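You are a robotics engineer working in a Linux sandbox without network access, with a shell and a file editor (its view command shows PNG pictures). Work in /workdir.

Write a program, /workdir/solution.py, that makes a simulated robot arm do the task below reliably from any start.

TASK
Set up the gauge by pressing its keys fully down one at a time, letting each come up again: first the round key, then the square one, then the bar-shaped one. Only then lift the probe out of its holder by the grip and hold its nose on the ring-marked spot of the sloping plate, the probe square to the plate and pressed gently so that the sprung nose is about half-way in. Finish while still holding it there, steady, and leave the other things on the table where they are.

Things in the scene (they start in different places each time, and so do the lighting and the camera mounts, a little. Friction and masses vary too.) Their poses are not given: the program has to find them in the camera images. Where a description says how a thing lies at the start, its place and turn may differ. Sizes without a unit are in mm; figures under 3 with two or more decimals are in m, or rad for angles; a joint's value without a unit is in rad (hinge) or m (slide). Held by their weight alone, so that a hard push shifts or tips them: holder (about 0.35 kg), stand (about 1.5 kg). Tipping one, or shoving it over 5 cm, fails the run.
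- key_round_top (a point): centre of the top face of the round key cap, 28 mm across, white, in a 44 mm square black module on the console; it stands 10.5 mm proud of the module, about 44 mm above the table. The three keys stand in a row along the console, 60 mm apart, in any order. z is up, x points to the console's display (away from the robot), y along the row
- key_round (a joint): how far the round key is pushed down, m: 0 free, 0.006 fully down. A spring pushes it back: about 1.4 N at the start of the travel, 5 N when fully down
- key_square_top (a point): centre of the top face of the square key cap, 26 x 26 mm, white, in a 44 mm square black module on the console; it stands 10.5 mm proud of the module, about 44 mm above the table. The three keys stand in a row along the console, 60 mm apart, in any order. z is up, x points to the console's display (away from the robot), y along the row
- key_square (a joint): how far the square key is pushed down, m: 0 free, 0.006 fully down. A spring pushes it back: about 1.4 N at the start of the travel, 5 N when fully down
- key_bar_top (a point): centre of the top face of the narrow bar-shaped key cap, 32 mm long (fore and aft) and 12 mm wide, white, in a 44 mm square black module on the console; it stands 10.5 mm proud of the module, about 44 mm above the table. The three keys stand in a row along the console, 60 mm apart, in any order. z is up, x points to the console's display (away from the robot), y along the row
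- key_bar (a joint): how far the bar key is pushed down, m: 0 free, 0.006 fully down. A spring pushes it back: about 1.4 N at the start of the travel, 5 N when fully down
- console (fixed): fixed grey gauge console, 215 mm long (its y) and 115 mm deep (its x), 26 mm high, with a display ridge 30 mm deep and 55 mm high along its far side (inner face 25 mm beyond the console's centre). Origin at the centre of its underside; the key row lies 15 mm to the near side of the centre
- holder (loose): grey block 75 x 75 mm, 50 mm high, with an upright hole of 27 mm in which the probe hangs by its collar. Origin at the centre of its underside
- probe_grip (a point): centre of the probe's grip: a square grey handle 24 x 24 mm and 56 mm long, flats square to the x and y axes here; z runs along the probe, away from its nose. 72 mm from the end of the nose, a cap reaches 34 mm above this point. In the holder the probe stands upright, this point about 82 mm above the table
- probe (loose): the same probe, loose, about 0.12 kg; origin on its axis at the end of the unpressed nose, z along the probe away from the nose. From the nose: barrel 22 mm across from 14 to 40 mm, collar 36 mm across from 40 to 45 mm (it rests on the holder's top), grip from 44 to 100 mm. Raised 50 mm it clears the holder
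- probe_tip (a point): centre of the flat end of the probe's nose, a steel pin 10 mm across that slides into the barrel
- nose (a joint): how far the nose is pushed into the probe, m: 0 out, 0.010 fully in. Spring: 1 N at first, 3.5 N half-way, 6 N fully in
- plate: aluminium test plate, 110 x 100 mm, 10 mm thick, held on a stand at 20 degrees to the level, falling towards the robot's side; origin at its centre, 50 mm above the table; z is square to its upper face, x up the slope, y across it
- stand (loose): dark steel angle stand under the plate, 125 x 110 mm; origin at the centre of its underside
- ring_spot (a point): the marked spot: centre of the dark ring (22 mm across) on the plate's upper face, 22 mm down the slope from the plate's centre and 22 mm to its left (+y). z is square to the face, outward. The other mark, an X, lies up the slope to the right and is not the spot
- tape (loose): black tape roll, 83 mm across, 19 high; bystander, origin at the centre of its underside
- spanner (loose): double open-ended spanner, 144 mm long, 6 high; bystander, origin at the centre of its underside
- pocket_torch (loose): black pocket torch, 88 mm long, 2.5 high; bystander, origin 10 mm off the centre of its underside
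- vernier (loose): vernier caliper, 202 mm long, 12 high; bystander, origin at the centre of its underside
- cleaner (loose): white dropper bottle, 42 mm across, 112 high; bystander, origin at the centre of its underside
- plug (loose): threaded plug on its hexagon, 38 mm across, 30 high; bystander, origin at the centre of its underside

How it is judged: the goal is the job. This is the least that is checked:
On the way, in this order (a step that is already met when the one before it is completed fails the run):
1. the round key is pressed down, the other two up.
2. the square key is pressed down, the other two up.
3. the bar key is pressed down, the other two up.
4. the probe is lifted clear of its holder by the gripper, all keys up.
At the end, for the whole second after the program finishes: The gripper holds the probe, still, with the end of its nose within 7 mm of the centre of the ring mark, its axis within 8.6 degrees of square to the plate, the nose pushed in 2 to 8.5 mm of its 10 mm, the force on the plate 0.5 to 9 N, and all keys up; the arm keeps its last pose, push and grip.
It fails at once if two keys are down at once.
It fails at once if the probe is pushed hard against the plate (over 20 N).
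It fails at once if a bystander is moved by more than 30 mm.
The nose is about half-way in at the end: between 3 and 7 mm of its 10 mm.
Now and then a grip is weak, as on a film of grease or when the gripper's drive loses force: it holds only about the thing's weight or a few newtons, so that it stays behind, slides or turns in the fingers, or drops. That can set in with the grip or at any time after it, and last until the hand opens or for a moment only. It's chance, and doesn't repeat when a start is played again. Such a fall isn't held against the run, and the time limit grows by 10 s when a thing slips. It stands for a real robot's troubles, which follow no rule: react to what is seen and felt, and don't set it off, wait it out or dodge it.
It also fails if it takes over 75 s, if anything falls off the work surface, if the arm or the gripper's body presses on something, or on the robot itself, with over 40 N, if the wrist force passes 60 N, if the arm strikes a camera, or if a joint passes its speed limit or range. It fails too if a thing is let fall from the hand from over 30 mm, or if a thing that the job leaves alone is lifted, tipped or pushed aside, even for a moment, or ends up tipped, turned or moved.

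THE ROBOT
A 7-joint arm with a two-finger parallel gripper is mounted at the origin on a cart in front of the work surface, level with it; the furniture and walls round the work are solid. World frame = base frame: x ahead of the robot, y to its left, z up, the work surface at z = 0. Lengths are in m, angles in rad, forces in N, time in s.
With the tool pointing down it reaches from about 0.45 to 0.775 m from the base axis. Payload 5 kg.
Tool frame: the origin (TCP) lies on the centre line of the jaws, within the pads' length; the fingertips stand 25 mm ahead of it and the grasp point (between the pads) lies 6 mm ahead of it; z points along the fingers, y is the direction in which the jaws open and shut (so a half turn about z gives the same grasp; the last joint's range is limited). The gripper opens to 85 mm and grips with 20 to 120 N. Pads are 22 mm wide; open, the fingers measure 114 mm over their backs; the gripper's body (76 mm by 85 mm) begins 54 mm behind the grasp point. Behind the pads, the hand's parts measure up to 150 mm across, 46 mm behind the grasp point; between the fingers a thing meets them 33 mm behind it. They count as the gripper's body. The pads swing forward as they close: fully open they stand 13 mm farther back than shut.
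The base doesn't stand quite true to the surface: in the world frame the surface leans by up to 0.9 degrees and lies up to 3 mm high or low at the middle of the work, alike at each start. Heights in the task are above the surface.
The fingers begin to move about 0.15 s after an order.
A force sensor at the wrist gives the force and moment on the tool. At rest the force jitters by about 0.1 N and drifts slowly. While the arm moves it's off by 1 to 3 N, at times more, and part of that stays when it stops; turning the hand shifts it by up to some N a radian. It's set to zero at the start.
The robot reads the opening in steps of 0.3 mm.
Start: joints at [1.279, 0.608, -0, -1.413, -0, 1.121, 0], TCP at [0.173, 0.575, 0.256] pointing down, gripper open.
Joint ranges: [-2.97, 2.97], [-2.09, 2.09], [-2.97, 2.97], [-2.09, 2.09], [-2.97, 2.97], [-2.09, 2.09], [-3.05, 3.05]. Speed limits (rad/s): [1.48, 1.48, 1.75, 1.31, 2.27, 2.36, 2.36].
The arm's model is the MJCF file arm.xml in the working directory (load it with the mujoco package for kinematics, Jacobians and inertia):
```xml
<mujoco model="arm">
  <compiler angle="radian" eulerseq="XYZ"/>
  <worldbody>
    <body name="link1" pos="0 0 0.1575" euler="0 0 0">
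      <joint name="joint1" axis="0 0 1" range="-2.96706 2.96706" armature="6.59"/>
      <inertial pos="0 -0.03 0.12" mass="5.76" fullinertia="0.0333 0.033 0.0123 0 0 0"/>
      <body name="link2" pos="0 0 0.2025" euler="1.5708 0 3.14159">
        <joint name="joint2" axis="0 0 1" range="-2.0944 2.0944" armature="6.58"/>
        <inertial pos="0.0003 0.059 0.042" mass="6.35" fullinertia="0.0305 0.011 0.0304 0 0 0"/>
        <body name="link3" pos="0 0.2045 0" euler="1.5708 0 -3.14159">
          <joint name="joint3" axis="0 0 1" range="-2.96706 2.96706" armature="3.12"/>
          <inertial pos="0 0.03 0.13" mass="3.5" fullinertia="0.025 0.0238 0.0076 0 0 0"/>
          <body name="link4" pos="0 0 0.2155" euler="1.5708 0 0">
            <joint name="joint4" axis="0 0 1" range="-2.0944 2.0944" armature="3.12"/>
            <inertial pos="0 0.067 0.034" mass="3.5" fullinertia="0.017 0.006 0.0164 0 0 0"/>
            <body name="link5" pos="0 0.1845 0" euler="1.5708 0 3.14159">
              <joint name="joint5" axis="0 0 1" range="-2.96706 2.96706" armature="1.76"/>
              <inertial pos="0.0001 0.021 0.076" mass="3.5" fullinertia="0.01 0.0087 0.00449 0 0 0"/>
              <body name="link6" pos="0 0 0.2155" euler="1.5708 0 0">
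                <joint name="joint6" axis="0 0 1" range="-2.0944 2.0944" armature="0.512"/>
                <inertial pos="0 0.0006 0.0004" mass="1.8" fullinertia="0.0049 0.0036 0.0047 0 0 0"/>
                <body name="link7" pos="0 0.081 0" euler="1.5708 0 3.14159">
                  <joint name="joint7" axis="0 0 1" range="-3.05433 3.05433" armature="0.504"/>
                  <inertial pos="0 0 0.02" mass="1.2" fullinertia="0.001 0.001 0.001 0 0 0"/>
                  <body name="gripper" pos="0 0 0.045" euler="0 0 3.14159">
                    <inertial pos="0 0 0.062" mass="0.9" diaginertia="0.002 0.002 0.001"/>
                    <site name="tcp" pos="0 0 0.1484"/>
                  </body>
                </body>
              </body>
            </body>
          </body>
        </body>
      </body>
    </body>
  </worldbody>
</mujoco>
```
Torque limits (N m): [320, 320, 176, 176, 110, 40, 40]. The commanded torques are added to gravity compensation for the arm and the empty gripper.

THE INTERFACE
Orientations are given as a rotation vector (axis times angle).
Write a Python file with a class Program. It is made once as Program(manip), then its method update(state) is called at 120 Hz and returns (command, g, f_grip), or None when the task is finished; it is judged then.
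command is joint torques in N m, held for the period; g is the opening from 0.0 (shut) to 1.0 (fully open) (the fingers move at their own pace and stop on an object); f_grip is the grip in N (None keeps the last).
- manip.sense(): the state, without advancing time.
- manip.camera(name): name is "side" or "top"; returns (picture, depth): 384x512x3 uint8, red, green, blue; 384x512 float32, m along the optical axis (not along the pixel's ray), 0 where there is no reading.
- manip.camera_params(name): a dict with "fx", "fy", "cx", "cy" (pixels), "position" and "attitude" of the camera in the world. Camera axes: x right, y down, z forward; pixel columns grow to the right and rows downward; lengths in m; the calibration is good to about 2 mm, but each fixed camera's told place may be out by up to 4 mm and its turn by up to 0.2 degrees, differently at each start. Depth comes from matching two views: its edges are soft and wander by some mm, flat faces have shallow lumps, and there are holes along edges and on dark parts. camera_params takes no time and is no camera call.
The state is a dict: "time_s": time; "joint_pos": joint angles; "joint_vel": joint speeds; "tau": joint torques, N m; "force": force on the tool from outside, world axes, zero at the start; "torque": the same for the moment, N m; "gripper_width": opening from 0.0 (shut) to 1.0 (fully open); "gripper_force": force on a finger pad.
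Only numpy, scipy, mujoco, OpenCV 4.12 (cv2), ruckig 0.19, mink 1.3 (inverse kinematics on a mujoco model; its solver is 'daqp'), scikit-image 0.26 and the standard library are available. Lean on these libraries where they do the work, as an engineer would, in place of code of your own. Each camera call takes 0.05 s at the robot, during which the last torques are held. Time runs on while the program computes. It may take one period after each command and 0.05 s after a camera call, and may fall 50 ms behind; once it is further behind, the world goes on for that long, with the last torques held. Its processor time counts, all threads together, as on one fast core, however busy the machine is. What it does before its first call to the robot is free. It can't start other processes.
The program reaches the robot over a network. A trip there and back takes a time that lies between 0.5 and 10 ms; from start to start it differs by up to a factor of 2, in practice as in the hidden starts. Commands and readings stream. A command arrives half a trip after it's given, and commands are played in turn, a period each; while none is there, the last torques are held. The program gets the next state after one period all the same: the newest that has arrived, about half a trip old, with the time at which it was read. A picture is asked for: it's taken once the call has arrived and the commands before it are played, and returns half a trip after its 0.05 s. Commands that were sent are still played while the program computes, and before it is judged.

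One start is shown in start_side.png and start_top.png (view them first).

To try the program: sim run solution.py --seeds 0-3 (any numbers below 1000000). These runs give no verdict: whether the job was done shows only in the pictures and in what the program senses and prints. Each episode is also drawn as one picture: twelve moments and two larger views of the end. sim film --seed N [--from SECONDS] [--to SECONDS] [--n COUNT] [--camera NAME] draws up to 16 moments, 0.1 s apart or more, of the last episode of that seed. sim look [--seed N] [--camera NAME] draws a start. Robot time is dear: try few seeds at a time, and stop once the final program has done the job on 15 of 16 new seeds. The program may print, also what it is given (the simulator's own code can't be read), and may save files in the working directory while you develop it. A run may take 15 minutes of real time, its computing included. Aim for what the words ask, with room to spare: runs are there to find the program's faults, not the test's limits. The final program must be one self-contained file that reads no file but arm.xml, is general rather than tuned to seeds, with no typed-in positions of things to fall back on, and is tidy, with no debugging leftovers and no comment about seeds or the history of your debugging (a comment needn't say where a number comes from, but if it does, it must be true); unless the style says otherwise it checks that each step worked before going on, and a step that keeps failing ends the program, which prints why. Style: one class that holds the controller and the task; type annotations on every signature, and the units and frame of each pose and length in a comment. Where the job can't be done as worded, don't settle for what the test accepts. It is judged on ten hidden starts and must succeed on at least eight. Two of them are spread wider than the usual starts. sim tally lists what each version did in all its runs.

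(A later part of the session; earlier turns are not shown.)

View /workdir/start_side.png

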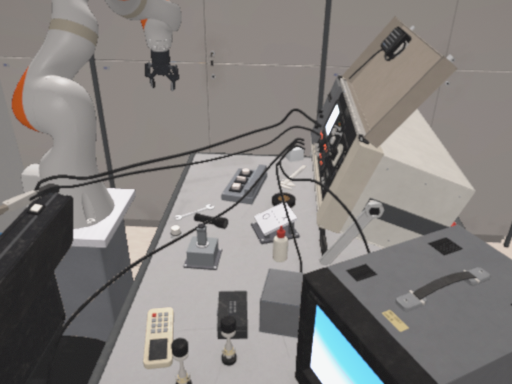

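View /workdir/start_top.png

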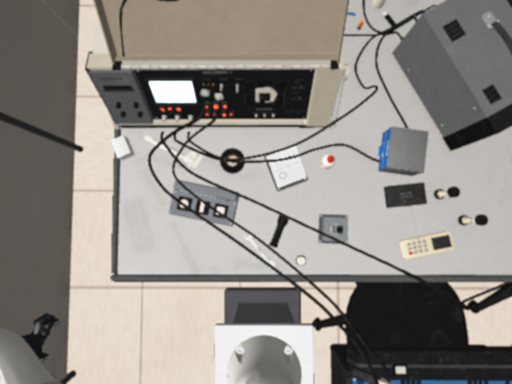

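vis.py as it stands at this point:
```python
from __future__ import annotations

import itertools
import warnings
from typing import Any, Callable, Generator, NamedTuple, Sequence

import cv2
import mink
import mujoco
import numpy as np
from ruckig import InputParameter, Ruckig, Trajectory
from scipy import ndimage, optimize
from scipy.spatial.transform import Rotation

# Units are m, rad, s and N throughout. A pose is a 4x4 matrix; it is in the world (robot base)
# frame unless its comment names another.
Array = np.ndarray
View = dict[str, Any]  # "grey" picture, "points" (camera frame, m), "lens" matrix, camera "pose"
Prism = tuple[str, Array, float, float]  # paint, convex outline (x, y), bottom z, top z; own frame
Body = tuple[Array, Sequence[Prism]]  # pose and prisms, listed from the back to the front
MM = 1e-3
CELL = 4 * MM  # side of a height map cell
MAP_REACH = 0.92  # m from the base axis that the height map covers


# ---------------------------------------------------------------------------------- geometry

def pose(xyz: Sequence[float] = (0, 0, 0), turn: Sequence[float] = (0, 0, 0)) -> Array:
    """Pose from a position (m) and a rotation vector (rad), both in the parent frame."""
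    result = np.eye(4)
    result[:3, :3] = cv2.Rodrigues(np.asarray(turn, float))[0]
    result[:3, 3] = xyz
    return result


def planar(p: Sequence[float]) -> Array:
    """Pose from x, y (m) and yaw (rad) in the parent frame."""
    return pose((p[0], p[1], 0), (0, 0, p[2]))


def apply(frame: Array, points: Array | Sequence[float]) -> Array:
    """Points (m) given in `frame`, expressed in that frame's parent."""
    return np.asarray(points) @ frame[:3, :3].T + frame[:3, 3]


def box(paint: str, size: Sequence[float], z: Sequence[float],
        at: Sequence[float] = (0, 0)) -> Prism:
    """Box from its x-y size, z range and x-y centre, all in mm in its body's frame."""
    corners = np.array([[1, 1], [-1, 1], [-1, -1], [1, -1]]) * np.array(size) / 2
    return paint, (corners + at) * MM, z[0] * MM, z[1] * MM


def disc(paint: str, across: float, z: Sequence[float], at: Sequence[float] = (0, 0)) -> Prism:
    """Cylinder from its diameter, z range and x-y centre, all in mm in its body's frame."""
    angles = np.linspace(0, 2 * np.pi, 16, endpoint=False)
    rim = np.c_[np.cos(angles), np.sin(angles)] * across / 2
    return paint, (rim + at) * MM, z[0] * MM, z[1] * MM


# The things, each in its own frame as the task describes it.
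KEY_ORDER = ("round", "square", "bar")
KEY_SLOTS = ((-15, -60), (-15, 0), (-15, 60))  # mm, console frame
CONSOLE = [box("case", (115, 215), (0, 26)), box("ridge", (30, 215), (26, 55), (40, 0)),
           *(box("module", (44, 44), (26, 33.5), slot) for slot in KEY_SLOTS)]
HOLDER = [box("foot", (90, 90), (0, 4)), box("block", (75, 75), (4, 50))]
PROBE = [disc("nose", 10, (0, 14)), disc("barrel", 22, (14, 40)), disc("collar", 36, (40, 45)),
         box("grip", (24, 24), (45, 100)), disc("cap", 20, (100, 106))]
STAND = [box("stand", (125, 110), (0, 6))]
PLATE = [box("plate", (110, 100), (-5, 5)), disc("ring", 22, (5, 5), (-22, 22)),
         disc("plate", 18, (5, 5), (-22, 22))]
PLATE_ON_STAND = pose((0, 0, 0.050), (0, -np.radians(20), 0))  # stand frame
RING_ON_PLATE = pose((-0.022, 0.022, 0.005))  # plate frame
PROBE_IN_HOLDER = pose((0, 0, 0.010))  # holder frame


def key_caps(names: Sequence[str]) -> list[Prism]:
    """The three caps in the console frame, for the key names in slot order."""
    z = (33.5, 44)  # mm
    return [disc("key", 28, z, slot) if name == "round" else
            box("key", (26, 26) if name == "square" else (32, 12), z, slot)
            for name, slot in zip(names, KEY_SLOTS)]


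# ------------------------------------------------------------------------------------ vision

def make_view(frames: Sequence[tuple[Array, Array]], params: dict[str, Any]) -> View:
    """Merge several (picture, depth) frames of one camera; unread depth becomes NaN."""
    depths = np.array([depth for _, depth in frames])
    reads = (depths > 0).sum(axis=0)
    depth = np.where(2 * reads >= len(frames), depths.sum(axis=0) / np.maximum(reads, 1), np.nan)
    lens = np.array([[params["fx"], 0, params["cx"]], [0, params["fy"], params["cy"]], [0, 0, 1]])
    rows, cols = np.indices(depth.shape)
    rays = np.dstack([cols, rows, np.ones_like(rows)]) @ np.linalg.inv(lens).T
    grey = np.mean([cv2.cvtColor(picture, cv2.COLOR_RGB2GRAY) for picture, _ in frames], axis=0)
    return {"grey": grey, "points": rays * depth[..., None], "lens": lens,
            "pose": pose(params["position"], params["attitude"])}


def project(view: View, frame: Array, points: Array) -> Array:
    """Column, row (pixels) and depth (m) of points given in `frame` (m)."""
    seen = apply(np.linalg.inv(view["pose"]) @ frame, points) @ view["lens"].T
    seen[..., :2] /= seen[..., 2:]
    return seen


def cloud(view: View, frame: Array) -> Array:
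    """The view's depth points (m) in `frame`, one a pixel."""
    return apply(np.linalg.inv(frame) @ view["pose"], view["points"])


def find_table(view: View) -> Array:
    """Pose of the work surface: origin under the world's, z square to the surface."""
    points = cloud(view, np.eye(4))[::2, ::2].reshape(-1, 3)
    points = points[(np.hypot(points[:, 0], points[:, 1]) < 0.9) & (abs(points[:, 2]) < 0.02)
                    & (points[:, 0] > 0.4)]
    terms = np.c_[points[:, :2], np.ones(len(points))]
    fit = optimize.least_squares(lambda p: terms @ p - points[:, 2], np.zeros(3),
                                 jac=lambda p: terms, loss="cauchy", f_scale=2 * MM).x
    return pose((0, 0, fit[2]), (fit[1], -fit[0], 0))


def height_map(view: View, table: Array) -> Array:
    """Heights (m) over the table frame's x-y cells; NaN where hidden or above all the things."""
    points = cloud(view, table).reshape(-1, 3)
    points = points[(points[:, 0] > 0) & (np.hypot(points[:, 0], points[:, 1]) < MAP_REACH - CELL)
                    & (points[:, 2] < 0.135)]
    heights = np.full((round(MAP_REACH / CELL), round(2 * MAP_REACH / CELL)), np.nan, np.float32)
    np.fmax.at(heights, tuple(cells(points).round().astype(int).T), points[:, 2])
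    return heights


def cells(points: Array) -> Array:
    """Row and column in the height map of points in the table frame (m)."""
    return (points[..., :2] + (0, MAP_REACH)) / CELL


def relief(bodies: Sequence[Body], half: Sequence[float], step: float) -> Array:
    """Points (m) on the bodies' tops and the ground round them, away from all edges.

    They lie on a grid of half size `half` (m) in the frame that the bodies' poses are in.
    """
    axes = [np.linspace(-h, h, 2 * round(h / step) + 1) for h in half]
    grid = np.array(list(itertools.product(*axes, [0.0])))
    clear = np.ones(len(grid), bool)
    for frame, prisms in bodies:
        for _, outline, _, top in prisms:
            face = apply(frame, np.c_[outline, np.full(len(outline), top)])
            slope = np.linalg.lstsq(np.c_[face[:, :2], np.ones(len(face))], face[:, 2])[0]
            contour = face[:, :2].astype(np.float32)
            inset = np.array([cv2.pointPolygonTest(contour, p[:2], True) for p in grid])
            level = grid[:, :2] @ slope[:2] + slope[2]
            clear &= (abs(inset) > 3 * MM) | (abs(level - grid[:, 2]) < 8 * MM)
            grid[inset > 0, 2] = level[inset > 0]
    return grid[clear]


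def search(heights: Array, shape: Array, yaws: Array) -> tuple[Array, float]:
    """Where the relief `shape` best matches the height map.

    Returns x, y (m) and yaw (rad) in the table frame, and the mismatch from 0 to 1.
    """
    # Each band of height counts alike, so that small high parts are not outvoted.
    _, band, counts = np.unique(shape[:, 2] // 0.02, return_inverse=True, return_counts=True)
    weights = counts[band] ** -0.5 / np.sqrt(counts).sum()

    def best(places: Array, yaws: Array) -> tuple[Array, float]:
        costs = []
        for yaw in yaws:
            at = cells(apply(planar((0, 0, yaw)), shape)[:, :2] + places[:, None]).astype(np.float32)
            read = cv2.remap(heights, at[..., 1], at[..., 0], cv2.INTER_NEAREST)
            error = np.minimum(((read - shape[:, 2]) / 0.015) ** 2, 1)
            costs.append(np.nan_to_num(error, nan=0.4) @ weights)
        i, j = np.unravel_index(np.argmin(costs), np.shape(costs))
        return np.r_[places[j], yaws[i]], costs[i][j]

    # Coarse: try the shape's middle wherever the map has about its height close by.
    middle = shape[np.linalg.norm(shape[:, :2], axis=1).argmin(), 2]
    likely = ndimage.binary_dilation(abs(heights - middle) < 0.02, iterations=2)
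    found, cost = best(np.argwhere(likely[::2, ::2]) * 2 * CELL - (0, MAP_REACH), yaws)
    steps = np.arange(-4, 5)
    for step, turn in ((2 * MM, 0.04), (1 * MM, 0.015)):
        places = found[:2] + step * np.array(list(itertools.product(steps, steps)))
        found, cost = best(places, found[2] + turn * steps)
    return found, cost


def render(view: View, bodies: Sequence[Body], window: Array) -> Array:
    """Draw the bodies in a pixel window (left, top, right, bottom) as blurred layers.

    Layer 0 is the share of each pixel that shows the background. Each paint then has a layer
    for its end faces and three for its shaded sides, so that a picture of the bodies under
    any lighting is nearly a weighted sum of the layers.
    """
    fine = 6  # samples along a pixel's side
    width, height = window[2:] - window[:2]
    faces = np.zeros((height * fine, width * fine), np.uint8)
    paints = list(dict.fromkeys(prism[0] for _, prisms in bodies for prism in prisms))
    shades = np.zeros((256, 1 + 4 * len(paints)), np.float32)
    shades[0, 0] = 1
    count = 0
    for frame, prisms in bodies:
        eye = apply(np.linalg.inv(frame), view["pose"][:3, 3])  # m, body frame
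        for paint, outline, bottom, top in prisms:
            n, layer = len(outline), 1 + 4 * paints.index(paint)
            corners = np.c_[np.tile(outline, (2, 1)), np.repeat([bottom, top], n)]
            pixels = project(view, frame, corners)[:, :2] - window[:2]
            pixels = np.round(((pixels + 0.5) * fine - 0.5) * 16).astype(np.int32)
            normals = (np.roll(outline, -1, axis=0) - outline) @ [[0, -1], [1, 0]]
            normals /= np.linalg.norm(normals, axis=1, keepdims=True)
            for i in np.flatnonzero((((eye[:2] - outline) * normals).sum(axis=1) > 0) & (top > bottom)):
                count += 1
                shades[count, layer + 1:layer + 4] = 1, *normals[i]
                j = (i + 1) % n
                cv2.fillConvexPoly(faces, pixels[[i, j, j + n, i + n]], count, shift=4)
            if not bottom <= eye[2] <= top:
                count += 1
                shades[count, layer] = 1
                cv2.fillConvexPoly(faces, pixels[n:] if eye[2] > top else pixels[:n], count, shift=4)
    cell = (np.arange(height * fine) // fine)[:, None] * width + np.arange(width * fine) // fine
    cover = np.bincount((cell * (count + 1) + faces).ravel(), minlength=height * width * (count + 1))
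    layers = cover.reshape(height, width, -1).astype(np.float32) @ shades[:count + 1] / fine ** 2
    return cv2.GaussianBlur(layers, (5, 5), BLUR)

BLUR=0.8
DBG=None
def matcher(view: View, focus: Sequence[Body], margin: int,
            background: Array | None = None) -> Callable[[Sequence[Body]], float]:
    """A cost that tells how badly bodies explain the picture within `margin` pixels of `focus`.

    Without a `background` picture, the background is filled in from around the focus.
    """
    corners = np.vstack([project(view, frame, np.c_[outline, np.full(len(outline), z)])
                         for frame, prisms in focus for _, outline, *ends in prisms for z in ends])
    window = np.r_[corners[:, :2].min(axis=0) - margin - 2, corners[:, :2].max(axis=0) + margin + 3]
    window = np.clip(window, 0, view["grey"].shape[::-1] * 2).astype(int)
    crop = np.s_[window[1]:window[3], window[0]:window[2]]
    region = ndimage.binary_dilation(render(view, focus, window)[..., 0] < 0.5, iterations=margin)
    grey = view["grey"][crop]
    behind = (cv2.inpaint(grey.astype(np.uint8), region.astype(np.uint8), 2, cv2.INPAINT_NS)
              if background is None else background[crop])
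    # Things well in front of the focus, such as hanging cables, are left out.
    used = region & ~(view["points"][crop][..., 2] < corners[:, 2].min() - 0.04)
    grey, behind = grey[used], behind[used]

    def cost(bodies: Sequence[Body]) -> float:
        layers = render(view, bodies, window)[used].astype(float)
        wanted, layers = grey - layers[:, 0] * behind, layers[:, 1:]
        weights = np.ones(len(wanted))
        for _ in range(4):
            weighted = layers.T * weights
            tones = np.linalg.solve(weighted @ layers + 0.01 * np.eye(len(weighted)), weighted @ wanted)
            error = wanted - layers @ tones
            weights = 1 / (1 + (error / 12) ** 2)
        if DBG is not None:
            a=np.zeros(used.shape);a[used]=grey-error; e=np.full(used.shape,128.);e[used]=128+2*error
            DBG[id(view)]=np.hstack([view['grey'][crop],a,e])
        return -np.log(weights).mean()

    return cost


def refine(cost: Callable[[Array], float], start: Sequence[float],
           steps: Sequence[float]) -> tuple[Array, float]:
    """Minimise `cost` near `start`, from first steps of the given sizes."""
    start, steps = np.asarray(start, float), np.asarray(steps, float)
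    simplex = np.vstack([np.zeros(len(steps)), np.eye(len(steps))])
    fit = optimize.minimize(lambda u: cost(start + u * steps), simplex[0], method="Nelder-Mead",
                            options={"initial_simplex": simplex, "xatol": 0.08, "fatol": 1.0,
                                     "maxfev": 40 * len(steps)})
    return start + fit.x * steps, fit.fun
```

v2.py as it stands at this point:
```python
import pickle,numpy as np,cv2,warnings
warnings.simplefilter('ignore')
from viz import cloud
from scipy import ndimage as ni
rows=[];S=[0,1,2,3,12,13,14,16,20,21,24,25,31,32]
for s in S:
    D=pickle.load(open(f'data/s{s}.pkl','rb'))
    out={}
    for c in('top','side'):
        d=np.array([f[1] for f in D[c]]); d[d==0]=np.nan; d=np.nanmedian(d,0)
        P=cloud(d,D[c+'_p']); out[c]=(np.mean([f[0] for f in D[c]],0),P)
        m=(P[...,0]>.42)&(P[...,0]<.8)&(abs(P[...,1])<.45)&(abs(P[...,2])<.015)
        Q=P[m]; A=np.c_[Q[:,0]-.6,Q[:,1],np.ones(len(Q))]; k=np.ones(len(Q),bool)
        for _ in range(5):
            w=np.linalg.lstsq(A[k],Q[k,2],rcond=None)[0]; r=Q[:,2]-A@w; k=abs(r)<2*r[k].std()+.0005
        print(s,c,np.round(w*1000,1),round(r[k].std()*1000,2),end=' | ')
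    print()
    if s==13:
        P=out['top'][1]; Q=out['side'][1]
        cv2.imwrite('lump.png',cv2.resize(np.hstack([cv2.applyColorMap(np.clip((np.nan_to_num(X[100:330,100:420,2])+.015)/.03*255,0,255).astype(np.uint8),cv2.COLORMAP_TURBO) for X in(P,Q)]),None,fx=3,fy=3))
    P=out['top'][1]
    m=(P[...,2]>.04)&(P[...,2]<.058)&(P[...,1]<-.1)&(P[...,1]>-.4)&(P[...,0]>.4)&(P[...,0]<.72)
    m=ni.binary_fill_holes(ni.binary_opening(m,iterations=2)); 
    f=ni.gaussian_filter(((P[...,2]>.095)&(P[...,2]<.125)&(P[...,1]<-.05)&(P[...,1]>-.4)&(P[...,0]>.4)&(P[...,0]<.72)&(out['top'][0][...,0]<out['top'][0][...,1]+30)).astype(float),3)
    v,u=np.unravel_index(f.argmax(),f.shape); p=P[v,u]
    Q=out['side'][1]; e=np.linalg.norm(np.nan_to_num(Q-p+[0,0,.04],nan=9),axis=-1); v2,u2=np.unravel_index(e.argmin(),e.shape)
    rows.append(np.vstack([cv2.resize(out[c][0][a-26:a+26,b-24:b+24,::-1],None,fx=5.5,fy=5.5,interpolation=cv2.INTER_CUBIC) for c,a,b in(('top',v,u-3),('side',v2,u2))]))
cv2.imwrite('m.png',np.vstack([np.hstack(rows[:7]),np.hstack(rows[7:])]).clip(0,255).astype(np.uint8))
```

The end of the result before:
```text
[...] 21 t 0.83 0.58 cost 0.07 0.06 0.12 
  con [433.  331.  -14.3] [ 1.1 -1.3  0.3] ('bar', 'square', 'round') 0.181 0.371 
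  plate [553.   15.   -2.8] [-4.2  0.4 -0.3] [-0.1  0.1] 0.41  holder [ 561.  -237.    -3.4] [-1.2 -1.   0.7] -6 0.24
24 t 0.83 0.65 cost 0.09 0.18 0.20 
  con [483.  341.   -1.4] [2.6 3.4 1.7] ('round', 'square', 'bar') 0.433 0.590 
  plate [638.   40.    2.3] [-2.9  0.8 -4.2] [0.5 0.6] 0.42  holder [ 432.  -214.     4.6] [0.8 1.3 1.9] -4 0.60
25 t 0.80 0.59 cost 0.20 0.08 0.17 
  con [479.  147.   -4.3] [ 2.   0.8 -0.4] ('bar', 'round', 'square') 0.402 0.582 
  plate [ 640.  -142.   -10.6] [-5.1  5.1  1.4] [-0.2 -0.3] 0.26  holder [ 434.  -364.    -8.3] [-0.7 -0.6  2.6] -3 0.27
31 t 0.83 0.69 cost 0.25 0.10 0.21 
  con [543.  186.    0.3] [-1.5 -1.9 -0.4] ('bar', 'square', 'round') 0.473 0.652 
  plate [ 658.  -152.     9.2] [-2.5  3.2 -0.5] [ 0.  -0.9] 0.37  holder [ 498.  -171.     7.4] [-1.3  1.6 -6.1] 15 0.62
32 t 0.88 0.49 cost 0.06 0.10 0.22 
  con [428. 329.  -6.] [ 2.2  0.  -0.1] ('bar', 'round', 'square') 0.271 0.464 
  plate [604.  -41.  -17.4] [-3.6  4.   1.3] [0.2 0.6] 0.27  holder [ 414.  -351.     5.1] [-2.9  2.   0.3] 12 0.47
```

```bash
cd /workdir; python - <<'E'
s=open('vis.py').read()
s=s.replace('''    used = region & ~(view["points"][crop][..., 2] < corners[:, 2].min() - 0.04)
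    grey, behind = grey[used], behind[used]
''','''    cables = view["points"][crop][..., 2] < corners[:, 2].min() - 0.04
    used = region
    dimmed = ndimage.binary_dilation(cables, iterations=DIL)[used]
    grey, behind = 255*(grey[used]/255)**GAM, 255*(behind[used]/255)**GAM
''').replace('''            weights = 1 / (1 + (error / 12) ** 2)
''','''            excused = dimmed & (error < 0)
            weights = ~excused / (1 + (error / SC) ** 2)
''').replace("return -np.log(weights).mean()","return np.log1p((error[~excused] / SC) ** 2).sum() / len(error)").replace("DBG=None","DBG=None;GAM=1;DIL=1;SC=12")
s=s.replace("def key_caps(names: Sequence[str])","def key_caps(names: Sequence[str], bloom: float = 0)").replace('disc("key", 28,','disc("key", 28 + bloom,').replace('(26, 26) if name == "square" else (32, 12)','np.add((26, 26) if name == "square" else (32, 12), bloom)')
open('vis.py','w').write(s)
E
cat > tk.py <<'E'
import pickle,time,sys,vis
from vis import *
from multiprocessing import Pool
cv2.setNumThreads(1)
S=[0,1,2,3,12,13,14,16,20,21,24,25,31,32]
X=[]
for s in S:
    D=pickle.load(open(f'data/s{s}.pkl','rb'))
    top=make_view(D['top'],D['top_p'])
    T=find_table(top); I=np.eye(4); yaws=np.radians(np.arange(-90,91,12)); H=height_map(top,T)
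    c,cc=search(H,relief([(I,CONSOLE+key_caps(['square']*3))],(.066,.114),.011),yaws); X.append((top,T,c))
def go(a):
    vis.BLUR,vis.GAM,vis.DIL,vis.SC=a; out=[]
    for top,T,c in X:
        m=matcher(top,[(T@planar(c),CONSOLE[2:])],2)
        f=lambda q,n:m([(T@planar(q),CONSOLE+key_caps(n,q[3]))])
        res=lambda c:sorted((f(c,n),n) for n in itertools.permutations(KEY_ORDER))
        c=[*c,1];n=res(c)[0][1]
        c2,_=refine(lambda q:f(q,n),c,(.002,.002,.02,1)); r=res(c2)
        n2=r[1][1]; _,f2=refine(lambda q:f(q,n2),c2,(.001,.001,.01,1))
        out.append((r[0][0],f2/r[0][0],c2[3],''.join(k[0] for k in r[0][1])))
    return a,np.mean([o[0] for o in out]).round(3),np.mean([o[2] for o in out]).round(2),' '.join('%s%.2f'%(o[3],o[1]) for o in out)
for r in Pool(4).map(go,[(b,g,1,12) for b in(.6,.7,.8) for g in (1,1.5,2.2)]+[(.7,1,2,12),(.7,1,1,25),(.7,1,2,25)]): print(*r)
E
OMP_NUM_THREADS=1 python tk.py
```

```text
(0.6, 1, 1, 12) 0.263 2.26 srb1.45 rbs1.70 brs1.80 bsr1.66 rbs1.55 rsb1.27 brs1.60 rbs1.46 brs1.60 bsr2.04 rsb1.83 brs1.54 bsr1.62 brs1.77
(0.6, 1.5, 1, 12) 0.248 1.6 srb1.58 rbs2.01 brs1.86 bsr1.66 rbs1.73 rsb1.30 brs1.75 rbs1.55 brs1.69 bsr2.19 rsb1.83 brs1.64 bsr1.55 brs2.01
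(0.6, 2.2, 1, 12) 0.227 0.4 srb1.65 rbs2.11 brs1.93 bsr1.62 rbs1.85 rsb1.30 brs1.71 rbs1.53 brs1.98 bsr2.58 rsb1.83 brs1.65 bsr1.61 brs2.34
(0.7, 1, 1, 12) 0.227 2.47 srb1.50 rbs1.96 brs1.93 bsr1.72 rbs1.79 rsb1.31 brs1.56 rbs1.53 brs1.87 bsr2.54 rsb1.93 brs1.70 bsr1.83 brs2.22
(0.7, 1.5, 1, 12) 0.229 1.57 srb1.65 rbs2.25 brs1.99 bsr1.66 rbs1.67 rsb1.35 brs1.73 rbs1.56 brs2.02 bsr2.75 rsb1.33 brs1.82 bsr1.79 brs2.49
(0.7, 2.2, 1, 12) 0.235 0.49 srb1.37 rbs1.92 brs1.82 bsr1.55 rbs1.85 rsb1.30 brs1.71 rbs1.46 brs2.07 bsr2.66 rsb1.73 brs1.80 bsr1.70 brs2.40
(0.8, 1, 1, 12) 0.239 2.37 srb1.44 rbs1.92 brs1.57 bsr1.63 rbs1.86 rsb1.28 brs1.54 rbs1.44 brs1.86 bsr2.67 rsb1.59 brs1.73 bsr1.95 brs2.35
(0.8, 1.5, 1, 12) 0.25 1.45 srb1.46 rbs2.01 brs1.82 bsr1.55 rbs1.75 rsb1.32 brs1.61 rbs1.47 brs1.99 bsr2.57 rsb1.23 brs1.84 bsr1.84 brs2.43
(0.8, 2.2, 1, 12) 0.271 0.32 srb1.47 rbs1.69 brs1.62 bsr1.42 rbs1.64 rsb1.25 brs1.58 rbs1.34 brs1.85 bsr2.25 rsb1.43 brs1.77 bsr1.74 brs2.05
(0.7, 1, 2, 12) 0.205 2.47 srb1.54 rbs1.96 brs2.02 bsr1.72 rbs1.93 rsb1.35 brs1.65 rbs1.47 brs1.87 bsr2.54 rsb1.93 brs1.64 bsr2.05 brs2.22
(0.7, 1, 1, 25) 0.073 2.41 srb1.85 rbs2.61 brs2.51 bsr2.36 rbs2.36 rsb1.46 brs2.25 rbs1.93 brs2.55 bsr3.79 rsb2.51 brs2.14 bsr2.24 brs3.28
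(0.7, 1, 2, 25) 0.064 2.47 srb1.98 rbs2.61 brs2.74 bsr2.36 rbs2.54 rsb1.57 brs2.30 rbs1.84 brs2.55 bsr3.79 rsb2.51 brs2.07 bsr2.89 brs3.28
```

```bash
cd /workdir; python - <<'E'
s=open('vis.py').read()
s=s.replace("def key_caps(names: Sequence[str], bloom: float = 0)","def key_caps(names: Sequence[str])").replace('disc("key", 28 + bloom,','disc("key", 28,').replace('np.add((26, 26) if name == "square" else (32, 12), bloom)','(26, 26) if name == "square" else (32, 12)')
a=s.index('    cables = view'); b=s.index('    return cost\n')
s=s[:a]+'''    cables = view["points"][crop][..., 2] < corners[:, 2].min() - 0.04
    dimmed = ndimage.binary_dilation(cables, iterations=2)[region]
    light, behind = (grey[region] / 255) ** 2.2, (behind[region] / 255) ** 2.2
    spread = 0.12 * np.sqrt(light + 0.02)

    def cost(bodies: Sequence[Body]) -> float:
        layers = render(view, bodies, window)[region]
        wanted, layers = (light - layers[:, 0] * behind) / spread, layers[:, 1:] / spread[:, None]
        weights = np.ones(len(wanted))
        for _ in range(4):
            weighted = layers.T * weights
            tones = np.linalg.solve(weighted @ layers + np.eye(len(weighted)), weighted @ wanted)
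            error = wanted - layers @ tones
            excused = dimmed & (error < 0)
            weights = ~excused / (1 + error ** 2)
        if DBG is not None:
            a=np.zeros(region.shape);a[region]=255*(light-error*spread).clip(0)**(1/2.2); e=np.full(region.shape,128.);e[region]=128+40*error*~excused
            DBG[id(view)]=np.hstack([view['grey'][crop],a,e])
        return np.log1p(error[~excused] ** 2).sum() / len(error)

'''+s[b:]
s=s.replace("BLUR=0.8","BLUR=0.65")
open('vis.py','w').write(s)
E
cat > th.py <<'E'
import pickle,time,sys,vis
from vis import *
cv2.setNumThreads(1)
S=[0,1,2,3,12,13,14,16,20,21,24,25,31,32]
vis.DBG={}
rows=[]
def pad(a,w,h):
    o=np.zeros((h,w));a=a[:h,:w];o[:a.shape[0],:a.shape[1]]=a;return o
np.set_printoptions(precision=1,suppress=True,linewidth=200); k=np.array([1e3,1e3,57.3])
for s in S:
    D=pickle.load(open(f'data/s{s}.pkl','rb')); t0=time.process_time()
    top,side=[make_view(D[c],D[c+'_p']) for c in('top','side')]
    T=find_table(top); I=np.eye(4); yaws=np.radians(np.arange(-90,91,12)); H=height_map(top,T)
    h,hc=search(H,relief([(I,HOLDER),(PROBE_IN_HOLDER,PROBE[2:])],(.052,.052),.0065),yaws[4:12]); row=[]
    ho=lambda q:[(T@planar(q),HOLDER),(T@planar([q[0],q[1],q[3]])@PROBE_IN_HOLDER,PROBE[2:])]
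    m=matcher(top,ho([*h,0]),3); h2,hf=refine(lambda q:m(ho(q)),[*h,0],(.002,.002,.05,.2)); m(ho(h2)); row.append(pad(vis.DBG[id(top)],140,60))
    sh=lambda d:[(pose((d[0],0,d[1]))@f,p) for f,p in ho([*h2[:3],d[2]])]
    ms=matcher(side,ho(h2),4); d,_=refine(lambda d:ms(sh(d)),[0,0,0],(.004,.004,.2));ms=matcher(side,sh(d),2); d,sf=refine(lambda d:ms(sh(d)),d,(.001,.001,.1)); ms(sh(d)); row.append(pad(vis.DBG[id(side)],160,60))
    ys=np.radians(np.arange(-45,45,3))
    mt=matcher(top,ho(h2)[1:],1); ms=matcher(side,sh(d)[1:],1)
    ct=np.array([mt(ho([*h2[:3],y])) for y in ys]); cs=np.array([ms(sh([*d[:2],y])) for y in ys])
    rows.append(np.hstack(row))
    print(s,h*k,(h2[:3]-h)*k,round(h2[3]*57.3),'%.2f'%hf,d*k,'%.2f'%sf,'yaw',[round(ys[c.argmin()]*57.3) for c in(ct,cs,ct+cs)],np.array([ct.min(),ct.max(),cs.min(),cs.max()])*100)
cv2.imwrite('m.png',cv2.resize(np.hstack([np.vstack(rows[:7]),np.vstack(rows[7:])]).clip(0,255).astype(np.uint8),None,fx=3.3,fy=3.3,interpolation=cv2.INTER_NEAREST))
E
OMP_NUM_THREADS=1 python th.py
```

View /workdir/m.png

```text
0 [ 388. -326.  -14.] [-0.  -2.8 -8.7] 21 0.55 [-2.8 -1.9 -6. ] 0.17 yaw [-24, -6, -21] [49.3 88.1 27.7 62.4]
1 [ 521.  -226.    -8.3] [-3.3  0.4 -1.3] 11 0.27 [ 3.3  0.4 -4.3] 0.14 yaw [-3, -6, -3] [17.  72.7 15.5 34.7]
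2 [ 414.  -310.    -8.3] [-2.5 -1.1  1.8] 3 0.64 [-1.4  1.7 -3.1] 0.19 yaw [0, -3, 0] [66.  82.6 26.9 71.8]
3 [ 563.  -221.   -23.2] [-1.7  0.6  1. ] -11 0.36 [ 2.7 -5.  14.3] 0.15 yaw [-12, -6, -9] [16.4 71.  20.7 51.4]
12 [ 422.  -327.    10.6] [ 0.3  1.5 -2.4] 0 0.48 [-3.   0.2  2.3] 0.17 yaw [0, 3, 0] [23.8 80.3 17.7 57.7]
13 [ 503.  -314.    13.2] [-0.4 -1.5  0.1] 22 0.25 [-8.9  1.9 21.6] 0.20 yaw [21, 21, 21] [14.9 62.6 13.8 51.8]
14 [ 485.  -313.    16.9] [-0.6  1.8  1.4] 9 0.29 [ -2.  -11.1  17.7] 0.17 yaw [9, 9, 9] [18.5 87.1 11.5 44.9]
16 [ 388.  -379.    23.1] [-0.6  2.2 -2.5] 10 0.55 [ 6.9 -0.7 12.9] 0.27 yaw [12, 12, 12] [21.5 73.2 20.7 71.3]
20 [ 459.  -343.     0.3] [-1.3 -0.6 -2.3] 10 0.15 [  1.2 -10.5   1.8] 0.12 yaw [6, 3, 6] [ 9.3 40.7 17.9 38.5]
21 [ 561.  -237.    -3.4] [-1.  -1.7  2.1] -4 0.28 [-5.8 -7.7 18.5] 0.22 yaw [-6, -6, -6] [18.4 63.9 14.7 45.8]
24 [ 432.  -214.     4.6] [1.2 0.6 1.7] -2 0.61 [ 2.7 -3.1 -1.5] 0.37 yaw [0, 0, 0] [ 63.  119.6  31.1  58.2]
25 [ 434.  -364.    -8.3] [-0.6 -0.8  3.2] -2 0.26 [ 4.8  9.1 -3.1] 0.09 yaw [-3, -3, -3] [13.8 61.  11.5 45.6]
31 [ 498.  -171.     7.4] [-1.8  0.9 -6.2] 14 0.59 [-7.8 -1.2 11.3] 0.19 yaw [12, 12, 12] [19.2 75.  16.7 51. ]
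32 [ 414.  -351.     5.1] [-3.   1.4  0.4] 11 0.43 [-3.4 -4.1 12.6] 0.16 yaw [9, 12, 12] [18.  68.  15.7 59.3]
```

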